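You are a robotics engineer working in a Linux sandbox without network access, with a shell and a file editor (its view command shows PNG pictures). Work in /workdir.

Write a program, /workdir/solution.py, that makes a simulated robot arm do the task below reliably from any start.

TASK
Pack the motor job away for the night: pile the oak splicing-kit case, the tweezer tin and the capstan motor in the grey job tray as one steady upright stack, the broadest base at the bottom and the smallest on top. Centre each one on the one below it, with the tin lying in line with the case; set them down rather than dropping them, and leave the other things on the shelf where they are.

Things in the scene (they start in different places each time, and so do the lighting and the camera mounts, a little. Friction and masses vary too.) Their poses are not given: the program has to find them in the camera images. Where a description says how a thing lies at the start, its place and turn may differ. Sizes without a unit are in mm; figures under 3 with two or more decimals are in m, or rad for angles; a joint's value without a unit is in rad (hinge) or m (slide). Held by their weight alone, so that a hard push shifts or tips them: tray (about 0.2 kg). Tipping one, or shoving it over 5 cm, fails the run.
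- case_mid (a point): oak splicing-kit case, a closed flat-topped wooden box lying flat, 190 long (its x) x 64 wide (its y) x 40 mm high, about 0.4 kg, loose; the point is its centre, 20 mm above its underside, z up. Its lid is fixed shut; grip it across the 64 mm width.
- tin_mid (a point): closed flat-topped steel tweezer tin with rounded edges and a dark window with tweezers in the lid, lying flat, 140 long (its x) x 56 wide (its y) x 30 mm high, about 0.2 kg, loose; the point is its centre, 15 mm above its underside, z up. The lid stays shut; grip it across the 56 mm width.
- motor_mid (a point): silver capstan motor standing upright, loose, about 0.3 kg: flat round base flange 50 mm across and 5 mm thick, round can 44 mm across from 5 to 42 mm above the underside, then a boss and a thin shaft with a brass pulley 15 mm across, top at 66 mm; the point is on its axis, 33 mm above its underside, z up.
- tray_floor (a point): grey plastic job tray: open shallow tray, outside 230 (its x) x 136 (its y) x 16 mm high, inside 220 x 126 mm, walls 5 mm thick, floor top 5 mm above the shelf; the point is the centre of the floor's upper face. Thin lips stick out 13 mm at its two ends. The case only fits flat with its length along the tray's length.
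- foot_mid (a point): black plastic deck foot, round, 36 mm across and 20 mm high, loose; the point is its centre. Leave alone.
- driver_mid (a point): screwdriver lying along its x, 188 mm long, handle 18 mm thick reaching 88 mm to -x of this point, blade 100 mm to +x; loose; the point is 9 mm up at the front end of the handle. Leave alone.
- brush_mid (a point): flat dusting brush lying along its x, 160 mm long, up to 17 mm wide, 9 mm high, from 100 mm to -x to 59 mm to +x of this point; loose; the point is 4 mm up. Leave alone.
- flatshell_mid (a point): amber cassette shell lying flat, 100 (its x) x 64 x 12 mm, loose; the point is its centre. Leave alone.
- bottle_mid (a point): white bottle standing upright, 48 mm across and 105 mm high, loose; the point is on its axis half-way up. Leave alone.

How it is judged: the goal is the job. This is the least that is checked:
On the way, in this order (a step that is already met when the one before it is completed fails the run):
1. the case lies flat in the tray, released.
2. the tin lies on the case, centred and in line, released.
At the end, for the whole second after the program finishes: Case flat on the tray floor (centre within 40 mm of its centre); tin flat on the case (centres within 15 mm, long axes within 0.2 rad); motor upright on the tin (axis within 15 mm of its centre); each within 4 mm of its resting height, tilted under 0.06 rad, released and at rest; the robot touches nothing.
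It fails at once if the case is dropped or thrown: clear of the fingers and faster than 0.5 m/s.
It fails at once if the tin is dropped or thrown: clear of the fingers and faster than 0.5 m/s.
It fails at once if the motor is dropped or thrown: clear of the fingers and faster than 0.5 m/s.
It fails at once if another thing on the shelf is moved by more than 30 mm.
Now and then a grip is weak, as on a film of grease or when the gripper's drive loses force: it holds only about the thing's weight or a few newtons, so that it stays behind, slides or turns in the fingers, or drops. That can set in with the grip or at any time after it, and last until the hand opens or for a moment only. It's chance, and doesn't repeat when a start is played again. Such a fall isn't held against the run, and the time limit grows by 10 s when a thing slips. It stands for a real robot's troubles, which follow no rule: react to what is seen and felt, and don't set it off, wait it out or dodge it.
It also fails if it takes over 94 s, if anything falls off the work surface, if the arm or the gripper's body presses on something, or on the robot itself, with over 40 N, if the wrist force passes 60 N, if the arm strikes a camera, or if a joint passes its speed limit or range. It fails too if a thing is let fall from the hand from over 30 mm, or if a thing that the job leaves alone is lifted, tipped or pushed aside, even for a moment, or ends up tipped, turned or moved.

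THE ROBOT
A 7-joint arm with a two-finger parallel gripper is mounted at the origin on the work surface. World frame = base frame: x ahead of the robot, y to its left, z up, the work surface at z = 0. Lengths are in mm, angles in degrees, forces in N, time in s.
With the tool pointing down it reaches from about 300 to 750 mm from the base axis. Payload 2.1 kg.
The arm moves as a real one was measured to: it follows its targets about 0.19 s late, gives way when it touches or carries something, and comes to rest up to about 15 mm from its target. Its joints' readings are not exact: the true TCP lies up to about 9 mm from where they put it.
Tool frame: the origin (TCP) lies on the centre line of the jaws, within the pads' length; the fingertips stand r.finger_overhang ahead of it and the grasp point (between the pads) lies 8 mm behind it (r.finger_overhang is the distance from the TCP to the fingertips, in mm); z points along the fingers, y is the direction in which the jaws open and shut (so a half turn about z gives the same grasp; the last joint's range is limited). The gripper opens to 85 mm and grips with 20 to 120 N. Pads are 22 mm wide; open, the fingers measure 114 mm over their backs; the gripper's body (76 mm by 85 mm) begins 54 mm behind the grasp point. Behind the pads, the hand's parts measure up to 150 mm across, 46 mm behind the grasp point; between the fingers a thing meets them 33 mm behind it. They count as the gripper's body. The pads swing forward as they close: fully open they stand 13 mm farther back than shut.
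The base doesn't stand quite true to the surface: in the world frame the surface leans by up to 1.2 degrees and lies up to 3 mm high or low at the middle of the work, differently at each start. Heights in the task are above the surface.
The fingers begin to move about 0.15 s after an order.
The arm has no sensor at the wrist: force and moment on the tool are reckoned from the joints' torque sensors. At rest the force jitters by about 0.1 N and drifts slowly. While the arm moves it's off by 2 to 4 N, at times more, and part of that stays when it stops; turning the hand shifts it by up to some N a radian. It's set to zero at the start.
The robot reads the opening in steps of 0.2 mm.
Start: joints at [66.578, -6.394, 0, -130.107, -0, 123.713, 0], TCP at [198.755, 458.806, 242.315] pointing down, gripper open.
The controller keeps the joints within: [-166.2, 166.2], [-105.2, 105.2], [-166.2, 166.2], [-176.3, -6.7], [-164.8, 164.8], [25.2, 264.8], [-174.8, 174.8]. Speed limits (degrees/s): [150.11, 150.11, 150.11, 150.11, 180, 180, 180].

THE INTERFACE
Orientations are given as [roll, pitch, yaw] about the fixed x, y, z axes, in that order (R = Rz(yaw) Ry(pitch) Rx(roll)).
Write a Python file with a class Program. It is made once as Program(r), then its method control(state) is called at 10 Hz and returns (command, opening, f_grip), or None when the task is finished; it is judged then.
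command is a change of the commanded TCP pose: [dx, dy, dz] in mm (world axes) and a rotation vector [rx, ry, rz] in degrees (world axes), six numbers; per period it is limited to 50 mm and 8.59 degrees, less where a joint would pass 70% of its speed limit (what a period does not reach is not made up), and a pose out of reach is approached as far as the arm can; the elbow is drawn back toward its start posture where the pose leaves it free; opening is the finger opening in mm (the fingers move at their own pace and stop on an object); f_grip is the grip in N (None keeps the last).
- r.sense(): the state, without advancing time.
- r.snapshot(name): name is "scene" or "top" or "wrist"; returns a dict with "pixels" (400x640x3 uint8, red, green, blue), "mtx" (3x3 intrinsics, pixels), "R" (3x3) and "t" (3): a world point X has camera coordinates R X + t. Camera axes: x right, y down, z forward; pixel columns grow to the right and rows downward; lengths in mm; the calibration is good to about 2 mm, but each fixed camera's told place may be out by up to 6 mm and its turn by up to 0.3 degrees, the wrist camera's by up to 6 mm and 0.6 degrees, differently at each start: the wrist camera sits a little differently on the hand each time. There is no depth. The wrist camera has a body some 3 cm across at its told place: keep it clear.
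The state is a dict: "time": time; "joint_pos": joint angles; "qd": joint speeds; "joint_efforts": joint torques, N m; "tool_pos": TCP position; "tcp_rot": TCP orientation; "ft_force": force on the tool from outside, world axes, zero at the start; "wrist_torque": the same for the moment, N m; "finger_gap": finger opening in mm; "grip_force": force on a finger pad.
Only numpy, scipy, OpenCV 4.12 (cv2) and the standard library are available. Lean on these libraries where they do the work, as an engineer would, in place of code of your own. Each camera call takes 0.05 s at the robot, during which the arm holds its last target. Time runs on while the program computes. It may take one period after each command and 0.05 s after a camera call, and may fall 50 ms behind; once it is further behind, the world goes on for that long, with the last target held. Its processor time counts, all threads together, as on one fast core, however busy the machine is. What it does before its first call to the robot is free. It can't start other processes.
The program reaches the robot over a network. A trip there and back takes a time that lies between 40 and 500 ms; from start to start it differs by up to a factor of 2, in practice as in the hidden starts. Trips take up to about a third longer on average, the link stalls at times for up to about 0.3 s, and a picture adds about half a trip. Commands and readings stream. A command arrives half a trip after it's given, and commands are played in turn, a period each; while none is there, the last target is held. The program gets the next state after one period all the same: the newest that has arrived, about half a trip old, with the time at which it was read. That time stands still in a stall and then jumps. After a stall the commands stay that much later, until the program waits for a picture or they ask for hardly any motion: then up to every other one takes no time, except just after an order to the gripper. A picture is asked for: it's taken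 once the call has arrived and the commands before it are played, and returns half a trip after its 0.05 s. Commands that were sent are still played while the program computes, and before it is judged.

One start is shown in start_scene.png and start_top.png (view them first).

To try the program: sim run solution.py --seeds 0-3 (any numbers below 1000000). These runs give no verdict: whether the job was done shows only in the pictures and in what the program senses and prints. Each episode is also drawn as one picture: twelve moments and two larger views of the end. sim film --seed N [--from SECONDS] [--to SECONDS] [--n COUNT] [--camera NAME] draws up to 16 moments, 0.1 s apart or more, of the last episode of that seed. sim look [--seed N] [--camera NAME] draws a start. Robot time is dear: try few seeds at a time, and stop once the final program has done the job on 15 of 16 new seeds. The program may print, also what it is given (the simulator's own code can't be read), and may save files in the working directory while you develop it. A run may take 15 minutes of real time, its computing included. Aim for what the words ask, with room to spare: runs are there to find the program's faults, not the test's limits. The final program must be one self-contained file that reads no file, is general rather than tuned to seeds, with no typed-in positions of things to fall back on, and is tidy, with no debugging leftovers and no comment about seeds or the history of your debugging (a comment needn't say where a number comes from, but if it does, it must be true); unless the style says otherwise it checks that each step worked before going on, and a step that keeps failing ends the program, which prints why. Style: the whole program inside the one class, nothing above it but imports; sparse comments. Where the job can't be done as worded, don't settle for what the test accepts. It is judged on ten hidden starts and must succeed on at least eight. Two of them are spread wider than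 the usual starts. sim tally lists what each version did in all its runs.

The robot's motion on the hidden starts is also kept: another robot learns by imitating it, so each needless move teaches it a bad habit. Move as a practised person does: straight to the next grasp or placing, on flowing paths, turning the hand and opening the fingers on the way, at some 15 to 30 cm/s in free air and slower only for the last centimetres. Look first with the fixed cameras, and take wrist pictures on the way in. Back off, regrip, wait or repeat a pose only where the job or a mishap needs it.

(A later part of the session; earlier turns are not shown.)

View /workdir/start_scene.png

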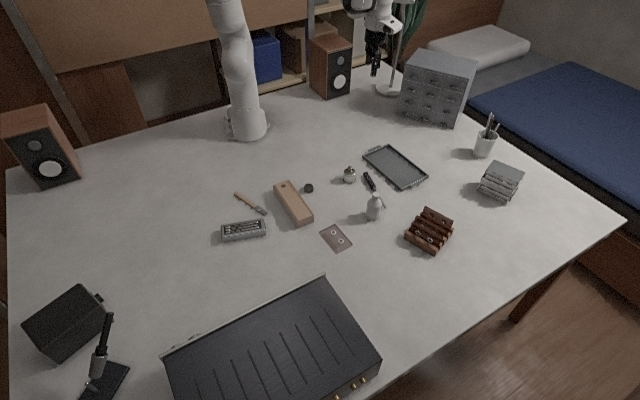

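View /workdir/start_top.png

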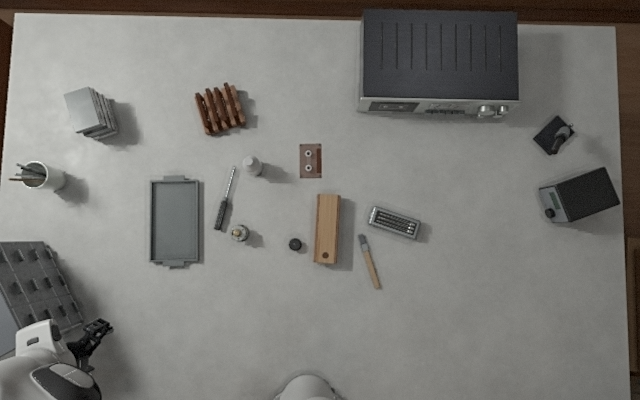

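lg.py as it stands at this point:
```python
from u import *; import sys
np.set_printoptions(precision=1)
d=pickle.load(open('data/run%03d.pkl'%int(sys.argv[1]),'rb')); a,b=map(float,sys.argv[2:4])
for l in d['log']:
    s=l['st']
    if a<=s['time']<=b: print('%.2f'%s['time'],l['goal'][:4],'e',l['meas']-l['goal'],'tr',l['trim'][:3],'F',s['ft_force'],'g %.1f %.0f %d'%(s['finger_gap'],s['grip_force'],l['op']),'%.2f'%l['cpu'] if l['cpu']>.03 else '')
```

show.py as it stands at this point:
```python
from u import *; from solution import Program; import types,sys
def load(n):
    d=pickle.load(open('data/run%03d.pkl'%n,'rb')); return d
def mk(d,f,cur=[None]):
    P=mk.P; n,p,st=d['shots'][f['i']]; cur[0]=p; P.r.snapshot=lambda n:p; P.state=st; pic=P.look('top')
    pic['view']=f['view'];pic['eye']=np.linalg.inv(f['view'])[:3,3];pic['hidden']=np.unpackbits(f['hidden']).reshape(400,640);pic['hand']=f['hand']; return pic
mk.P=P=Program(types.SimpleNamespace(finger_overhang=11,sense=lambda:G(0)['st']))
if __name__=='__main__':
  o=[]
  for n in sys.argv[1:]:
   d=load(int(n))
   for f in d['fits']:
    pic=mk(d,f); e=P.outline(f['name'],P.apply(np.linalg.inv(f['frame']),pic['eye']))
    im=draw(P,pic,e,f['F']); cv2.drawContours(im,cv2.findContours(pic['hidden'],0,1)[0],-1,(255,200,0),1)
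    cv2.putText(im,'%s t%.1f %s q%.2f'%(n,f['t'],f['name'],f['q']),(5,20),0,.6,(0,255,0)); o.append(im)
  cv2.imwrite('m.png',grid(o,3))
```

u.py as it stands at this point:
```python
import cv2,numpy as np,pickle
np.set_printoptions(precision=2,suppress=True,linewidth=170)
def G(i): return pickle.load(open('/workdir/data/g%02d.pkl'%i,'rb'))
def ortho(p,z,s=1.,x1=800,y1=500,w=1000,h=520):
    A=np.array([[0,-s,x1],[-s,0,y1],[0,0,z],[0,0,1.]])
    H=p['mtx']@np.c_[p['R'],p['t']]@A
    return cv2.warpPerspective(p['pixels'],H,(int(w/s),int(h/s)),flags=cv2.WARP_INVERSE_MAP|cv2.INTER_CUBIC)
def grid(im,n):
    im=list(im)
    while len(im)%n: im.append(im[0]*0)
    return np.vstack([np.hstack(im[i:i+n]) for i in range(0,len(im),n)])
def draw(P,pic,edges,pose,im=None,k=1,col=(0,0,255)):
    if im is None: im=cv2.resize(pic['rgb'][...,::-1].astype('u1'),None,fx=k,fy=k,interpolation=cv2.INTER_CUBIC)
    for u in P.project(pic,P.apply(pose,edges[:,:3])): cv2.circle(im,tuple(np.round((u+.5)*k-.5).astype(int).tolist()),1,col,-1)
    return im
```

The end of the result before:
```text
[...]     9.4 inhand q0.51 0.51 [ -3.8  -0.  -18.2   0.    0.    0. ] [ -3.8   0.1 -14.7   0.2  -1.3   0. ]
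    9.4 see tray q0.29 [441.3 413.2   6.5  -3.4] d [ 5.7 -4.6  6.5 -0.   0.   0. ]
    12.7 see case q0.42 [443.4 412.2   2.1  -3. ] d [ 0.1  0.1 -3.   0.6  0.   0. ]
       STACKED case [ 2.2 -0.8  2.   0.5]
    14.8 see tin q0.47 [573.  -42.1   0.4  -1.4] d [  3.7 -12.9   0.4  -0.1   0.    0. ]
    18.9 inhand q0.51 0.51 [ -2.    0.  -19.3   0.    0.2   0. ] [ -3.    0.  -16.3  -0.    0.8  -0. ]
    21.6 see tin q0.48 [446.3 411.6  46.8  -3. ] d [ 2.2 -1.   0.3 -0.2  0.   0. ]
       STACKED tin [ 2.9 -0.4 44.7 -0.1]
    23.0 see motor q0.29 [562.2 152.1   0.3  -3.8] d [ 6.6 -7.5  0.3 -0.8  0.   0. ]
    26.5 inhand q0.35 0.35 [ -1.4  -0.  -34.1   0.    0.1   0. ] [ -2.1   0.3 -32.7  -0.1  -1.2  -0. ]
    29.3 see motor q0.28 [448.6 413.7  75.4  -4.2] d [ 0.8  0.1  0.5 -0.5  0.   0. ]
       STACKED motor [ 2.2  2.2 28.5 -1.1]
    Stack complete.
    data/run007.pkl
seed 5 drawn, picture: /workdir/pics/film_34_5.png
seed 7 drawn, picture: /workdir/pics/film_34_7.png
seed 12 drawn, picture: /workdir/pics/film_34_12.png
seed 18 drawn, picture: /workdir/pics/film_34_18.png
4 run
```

```bash
cd /workdir; python3 lg.py 8 3.2 9.8; python3 show.py 7 8; cat > sp.py <<'E'
from u import *; import sys
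o=[]
for n in sys.argv[1:]:
    d=pickle.load(open('data/run%03d.pkl'%int(n),'rb'));L=d['log']
    t=np.array([l['st']['time'] for l in L]);p=np.array([l['meas'][:3] for l in L]);k=np.r_[True,np.diff(t)>0];t=t[k];p=p[k]
    v=np.linalg.norm(np.diff(p,axis=0),axis=1)/np.diff(t); im=np.full((330,1800,3),255,'u1')
    for y in (0,100,200,300): cv2.line(im,(0,320-y),(1800,320-y),(220,220,220))
    f=lambda t,y,c:cv2.polylines(im,[np.int32(np.c_[t*50,320-y])],0,c,1,cv2.LINE_AA)
    f(t[1:],v,(0,0,255));f(t,p[:,2],(255,0,0));f(t,np.array([l['st']['finger_gap'] for l in L])[k],(0,160,0));o.append(im)
cv2.imwrite('m2.png',grid(o,1))
E
python3 sp.py 5 6 7 8
```

View /workdir/m.png

View /workdir/m2.png

```text
3.23 [468.2  36.  110.4 -42.2] e [-25.2  20.1  30.6   7.5  -0.4  -0.5] tr [ 2.9 -1.6  0. ] F [-1.1 -2.5  0.3] g 85.1 0 85 
3.33 [468.9  35.3 100.6 -42.2] e [-17.    6.2  27.5   4.1  -0.3  -0.8] tr [ 8.  -2.5 -2.6] F [-1.1 -4.  -0.5] g 85.1 0 85 0.06
3.58 [472.5  31.1  89.4 -42.1] e [-9.4 -1.5 20.7  0.7 -0.2 -1. ] tr [6.7 1.3 0.2] F [-2.2 -1.8 -0.6] g 85.1 0 85 
3.67 [476.2  27.   79.4 -42. ] e [-11.6   3.5  28.    0.3  -0.2  -0.9] tr [6.4 2.2 0.5] F [-2.8 -1.8  0. ] g 85.1 0 85 
3.77 [476.8  26.3  70.8 -42. ] e [-9.4  5.6 33.  -0.4 -0.2 -0.4] tr [ 5.8  1.6 -0.3] F [-1.4 -3.4 -0.1] g 85.1 0 85 
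3.88 [476.8  26.3  62.9 -42. ] e [-6.8  5.7 34.2 -1.  -0.3 -0.1] tr [ 5.6  0.4 -0.9] F [-1.6 -1.2  0.7] g 85.1 0 85 
3.98 [476.8  26.3  54.5 -42. ] e [-4.5  4.3 33.6 -1.1 -0.3 -0. ] tr [ 5.8 -0.5 -1.6] F [-1.  -2.   1.1] g 85.1 0 85 
4.08 [476.8  26.3  44.5 -42. ] e [-3.3  1.8 33.3 -1.  -0.3 -0.1] tr [ 6.3 -0.7 -1.8] F [-1.5 -1.5  1.3] g 85.1 0 85 
4.17 [476.8  26.3  34.6 -42. ] e [-3.  -0.1 33.9 -0.8 -0.2 -0.3] tr [ 6.9 -0.3 -1.9] F [-2.  -2.9  0.4] g 85.1 0 85 
4.28 [476.8  26.3  26.5 -42. ] e [-2.7 -1.5 31.8 -0.5 -0.1 -0.5] tr [ 7.3  0.4 -1.7] F [-1.2 -2.8  0.4] g 85.1 0 85 
4.38 [476.8  26.3  21.4 -42. ] e [-2.2 -1.8 27.7 -0.3 -0.1 -0.5] tr [ 7.4  0.9 -1.7] F [-0.8 -2.5  1.3] g 85.1 0 85 
4.47 [476.8  26.3  19.3 -42. ] e [-1.6 -1.6 20.5 -0.2 -0.1 -0.4] tr [ 7.4  1.1 -1.8] F [ 0.4 -1.7  0.1] g 85.1 0 85 
4.58 [476.8  26.3  19.1 -42. ] e [-1.3 -1.1 11.8 -0.2 -0.1 -0.3] tr [ 7.4  1.1 -1.8] F [-1.9 -1.8  0.7] g 85.1 0 85 
4.67 [476.8  26.3  19.1 -42. ] e [-1.1 -0.6  4.4 -0.2 -0.  -0.4] tr [ 7.4  1.  -1.3] F [-1.2 -1.4  0.2] g 85.1 0 0 
4.78 [476.8  26.3  19.1 -42. ] e [-0.8 -0.3 -0.3 -0.2 -0.  -0.4] tr [ 7.4  0.9 -0.3] F [-1.6 -2.8  1. ] g 85.1 0 0 
4.88 [476.8  26.3  19.1 -42. ] e [-0.3 -0.1 -2.3 -0.2  0.  -0.4] tr [7.3 0.8 0.5] F [-1.2 -2.2  1.6] g 85.1 0 0 
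4.97 [476.8  26.3  19.1 -42. ] e [ 0.5  0.  -2.2 -0.2  0.  -0.3] tr [6.8 0.7 0.9] F [-1.3 -2.5  1.3] g 73.9 0 0 
5.08 [476.8  26.3  19.9 -42. ] e [ 2.  -0.1 -1.7 -0.3 -0.  -0. ] tr [5.8 0.7 0.4] F [-0.3 -2.3 -0.8] g 63.1 70 0 
5.17 [476.8  26.3  26.6 -42. ] e [ 2.   0.  -8.8 -0.3  0.   0. ] tr [5.3 0.7 0.6] F [-1.1 -2.  -3.9] g 63.1 70 0 
5.28 [476.7  25.6  40.7 -41.9] e [  2.3   0.8 -23.   -0.5   0.1   0.1] tr [4.9 0.6 0.9] F [-2.5 -2.6  1.4] g 63.1 71 0 
5.38 [475.3  20.3  58.  -41. ] e [  3.7   6.2 -40.3  -1.4   0.1   0.1] tr [4.6 0.5 1.6] F [-2.  -2.4 -0.5] g 63.3 48 0 
5.47 [472.1   7.5  72.  -38.8] e [  7.3  19.1 -53.8  -3.5   0.1   0.2] tr [4.2 0.4 2.7] F [-2.1 -1.6 -4. ] g 63.3 42 0 
5.58 [466.9 -12.9  78.7 -35.3] e [ 14.1  39.2 -56.7  -6.6  -0.1   0.3] tr [ 3.2 -0.1  3.5] F [-2.8 -1.4 -4.3] g 63.3 37 0 
5.67 [460.5 -38.   79.6 -31. ] e [ 22.1  62.5 -47.  -10.2  -0.2   0.3] tr [ 1.4 -0.7  4.2] F [-0.7 -1.5 -2.9] g 63.3 25 0 
5.78 [453.9 -63.7  79.6 -26.7] e [ 31.3  82.1 -30.3 -12.9  -0.4   0.6] tr [-0.9 -1.1  5.5] F [-0.9 -0.2 -0.7] g 58.8 0 0 
5.87 [450.  -79.1  79.6 -24. ] e [ 35.2  83.8 -14.6 -13.   -0.6   0.9] tr [-2.  -1.3  6. ] F [ 0.5 -0.3  0.7] g 44.9 0 85 
5.97 [448.4 -85.6  79.6 -22.9] e [ 31.   62.9  -2.5 -10.3  -0.7   1. ] tr [-2.9 -1.2  4.7] F [ 0.1 -1.3  1.1] g 27.9 0 85 
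6.08 [448.4 -85.6  79.6 -22.9] e [21.4 33.2  1.8 -6.7 -0.7  0.9] tr [-4.1 -0.8  3.3] F [-1.2 -2.2  0.8] g 11.8 0 85 
6.17 [448.4 -85.6  79.6 -22.9] e [12.4 10.7  2.2 -4.1 -0.6  0.7] tr [-4.8 -0.   2.5] F [-0.3 -3.5  0.1] g 21.3 0 85 
6.28 [448.4 -85.6  79.6 -22.9] e [ 4.8 -3.4  0.7 -2.2 -0.3  0.5] tr [-4.   2.6  2.7] F [-1.2 -3.   1.6] g 37.5 0 85 
6.38 [448.4 -85.6  79.6 -22.9] e [ 1.2 -5.8 -1.1 -1.3 -0.   0.3] tr [-3.   4.4  3.6] F [-1.4 -2.4  0.8] g 52.4 0 85 
6.47 [448.4 -85.6  79.6 -22.9] e [-0.  -3.3 -2.2 -0.7  0.1  0.2] tr [-2.2  4.1  4.6] F [-0.4 -2.9  1.1] g 66.9 0 85 
6.58 [448.6 -84.9  80.4 -23. ] e [ 0.1 -0.1 -3.3 -0.   0.1  0.2] tr [-2.2  2.3  5.2] F [-0.5 -2.8  1. ] g 80.5 0 85 
6.67 [450.2 -79.6  87.1 -23.8] e [ -0.9  -2.  -10.1   1.2   0.2   0.2] tr [-2.5 -0.1  5.7] F [ 0.7 -1.9  1. ] g 85.1 0 85 
6.78 [454.1 -67.  101.2 -25.6] e [ -4.4 -12.8 -24.    3.3   0.1   0.2] tr [-2.9 -2.   6.1] F [-0.3 -2.2 -0.2] g 85.1 0 85 
6.88 [459.9 -48.2 118.4 -28.4] e [ -9.7 -31.6 -40.4   6.1   0.    0.2] tr [-3.1 -1.8  6.5] F [-0.2 -2.6 -0.3] g 85.1 0 85 
6.97 [466.4 -26.8 132.4 -31.5] e [-15.4 -52.3 -51.2   8.7  -0.1   0.3] tr [-2.9 -0.5  6.9] F [-1.5 -3.6 -0.7] g 85.1 0 85 
7.08 [472.2  -7.9 139.1 -34.3] e [-19.4 -65.2 -49.7   9.9  -0.    0.4] tr [-2.4  0.4  7.2] F [-1.  -4.6 -1.3] g 85.1 0 85 
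7.17 [476.1   4.6 140.  -36.1] e [-18.4 -64.2 -36.1   9.3   0.1   0.4] tr [-2.2  0.8  7.4] F [-1.6 -3.2 -0.4] g 85.1 0 85 
7.28 [477.7   9.9 140.  -36.9] e [-13.  -49.5 -18.5   7.4   0.    0.6] tr [-2.4  1.   7.4] F [ 0.1 -3.2  0.7] g 85.1 0 85 
7.37 [477.9  10.6 140.  -37. ] e [ -7.1 -29.3  -4.7   5.2  -0.2   0.8] tr [-2.7  1.   6.5] F [-1.9 -1.9  1.2] g 85.1 0 85 
7.47 [477.9  10.6 140.  -37. ] e [-2.7 -8.7  4.   3.1 -0.4  0.9] tr [-3.1 -0.1  4. ] F [-1.4 -1.   0.8] g 85.1 0 85 
7.58 [477.2  11.3 138.5 -37.3] e [-1.   1.2  7.2  2.2 -0.3  0.8] tr [-2.  -1.3  2.2] F [-0.4 -1.5  0.8] g 85.1 0 85 0.57
7.99 [472.9  15.7 129.7 -38.8] e [ 0.9 -1.  12.2  2.3  0.1  0.3] tr [-0.1 -2.7  3.1] F [-0.8 -2.3  0.6] g 85.1 0 85 
8.09 [468.5  20.1 118.4 -40.4] e [ 5.1 -5.3 23.2  3.7  0.1  0.3] tr [ 0.8 -3.3  3.2] F [-0.8 -2.2  0.4] g 85.1 0 85 
8.19 [467.8  20.8 110.4 -40.6] e [ 5.4 -6.2 30.   3.3  0.2  0.2] tr [ 0.9 -3.1  2.8] F [-1.5 -2.8  0.5] g 85.1 0 85 
8.29 [468.2  20.4 100.6 -40.6] e [ 3.4 -6.  36.2  2.2  0.5 -0.1] tr [-0.7 -0.5 -0.5] F [-0.5 -4.   0.8] g 85.1 0 85 0.05
8.53 [470.6  18.3  89.5 -40.6] e [-4.2 -2.4 28.2  0.2  1.1 -0.8] tr [0.3 0.9 1.2] F [-0.6 -3.2  1.1] g 85.1 0 85 
8.63 [473.   16.2  79.4 -40.6] e [-7.1  0.3 32.8 -0.   1.1 -0.9] tr [0.7 1.8 1.3] F [-1.4 -3.1  0.8] g 85.1 0 85 
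8.73 [473.4  15.8  70.9 -40.6] e [-6.8  1.3 35.5 -0.2  0.8 -0.7] tr [1.  1.9 0.8] F [-0.7 -2.4  0.7] g 85.1 0 85 
8.83 [473.4  15.8  63.1 -40.6] e [-5.6  1.5 35.1 -0.2  0.5 -0.4] tr [1.3 1.4 0.6] F [-1.4 -2.   0.2] g 85.1 0 85 
8.93 [473.4  15.8  55.  -40.6] e [-4.1  1.5 33.7 -0.2  0.2 -0.1] tr [1.7 0.7 0.2] F [-1.4 -1.9  0.6] g 85.1 0 85 
9.03 [473.4  15.8  45.3 -40.6] e [-3.2  1.5 33.2 -0.2  0.1 -0.1] tr [ 2.2  0.1 -0.1] F [-1.  -1.5  1. ] g 85.1 0 85 
9.13 [473.4  15.8  35.7 -40.6] e [-3.3  1.5 33.2 -0.2  0.2 -0.2] tr [ 2.9 -0.4 -0.1] F [-0.9 -2.8  0.6] g 85.1 0 85 
9.22 [473.4  15.8  27.8 -40.6] e [-3.7  1.4 32.8 -0.2  0.2 -0.2] tr [ 3.6 -0.7 -0.2] F [-0.6 -2.6  0.5] g 85.1 0 85 
9.33 [473.4  15.8  22.9 -40.6] e [-4.   1.4 28.2 -0.2  0.3 -0.3] tr [ 4.3 -0.9 -0.3] F [-1.2 -2.7  0.2] g 85.1 0 85 
9.43 [473.4  15.8  20.8 -40.6] e [-4.2  1.3 21.3 -0.2  0.2 -0.2] tr [ 5.  -1.  -0.6] F [-1.7 -2.2  1.3] g 85.1 0 85 
9.53 [473.4  15.8  20.6 -40.6] e [-4.5  1.2 12.8 -0.2  0.2 -0.2] tr [ 5.8 -1.2 -0.8] F [-1.5 -1.7  0.6] g 85.1 0 85 
9.63 [473.4  15.8  20.6 -40.6] e [-4.4  1.2  5.7 -0.2  0.2 -0.3] tr [ 6.6 -1.4 -0.5] F [-1.2 -2.3  1. ] g 85.1 0 0 
9.73 [473.4  15.8  20.6 -40.6] e [-3.7  1.2  1.  -0.2  0.2 -0.3] tr [ 6.9 -1.6  0.1] F [-2.4 -3.4  0.1] g 85.1 0 0
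```

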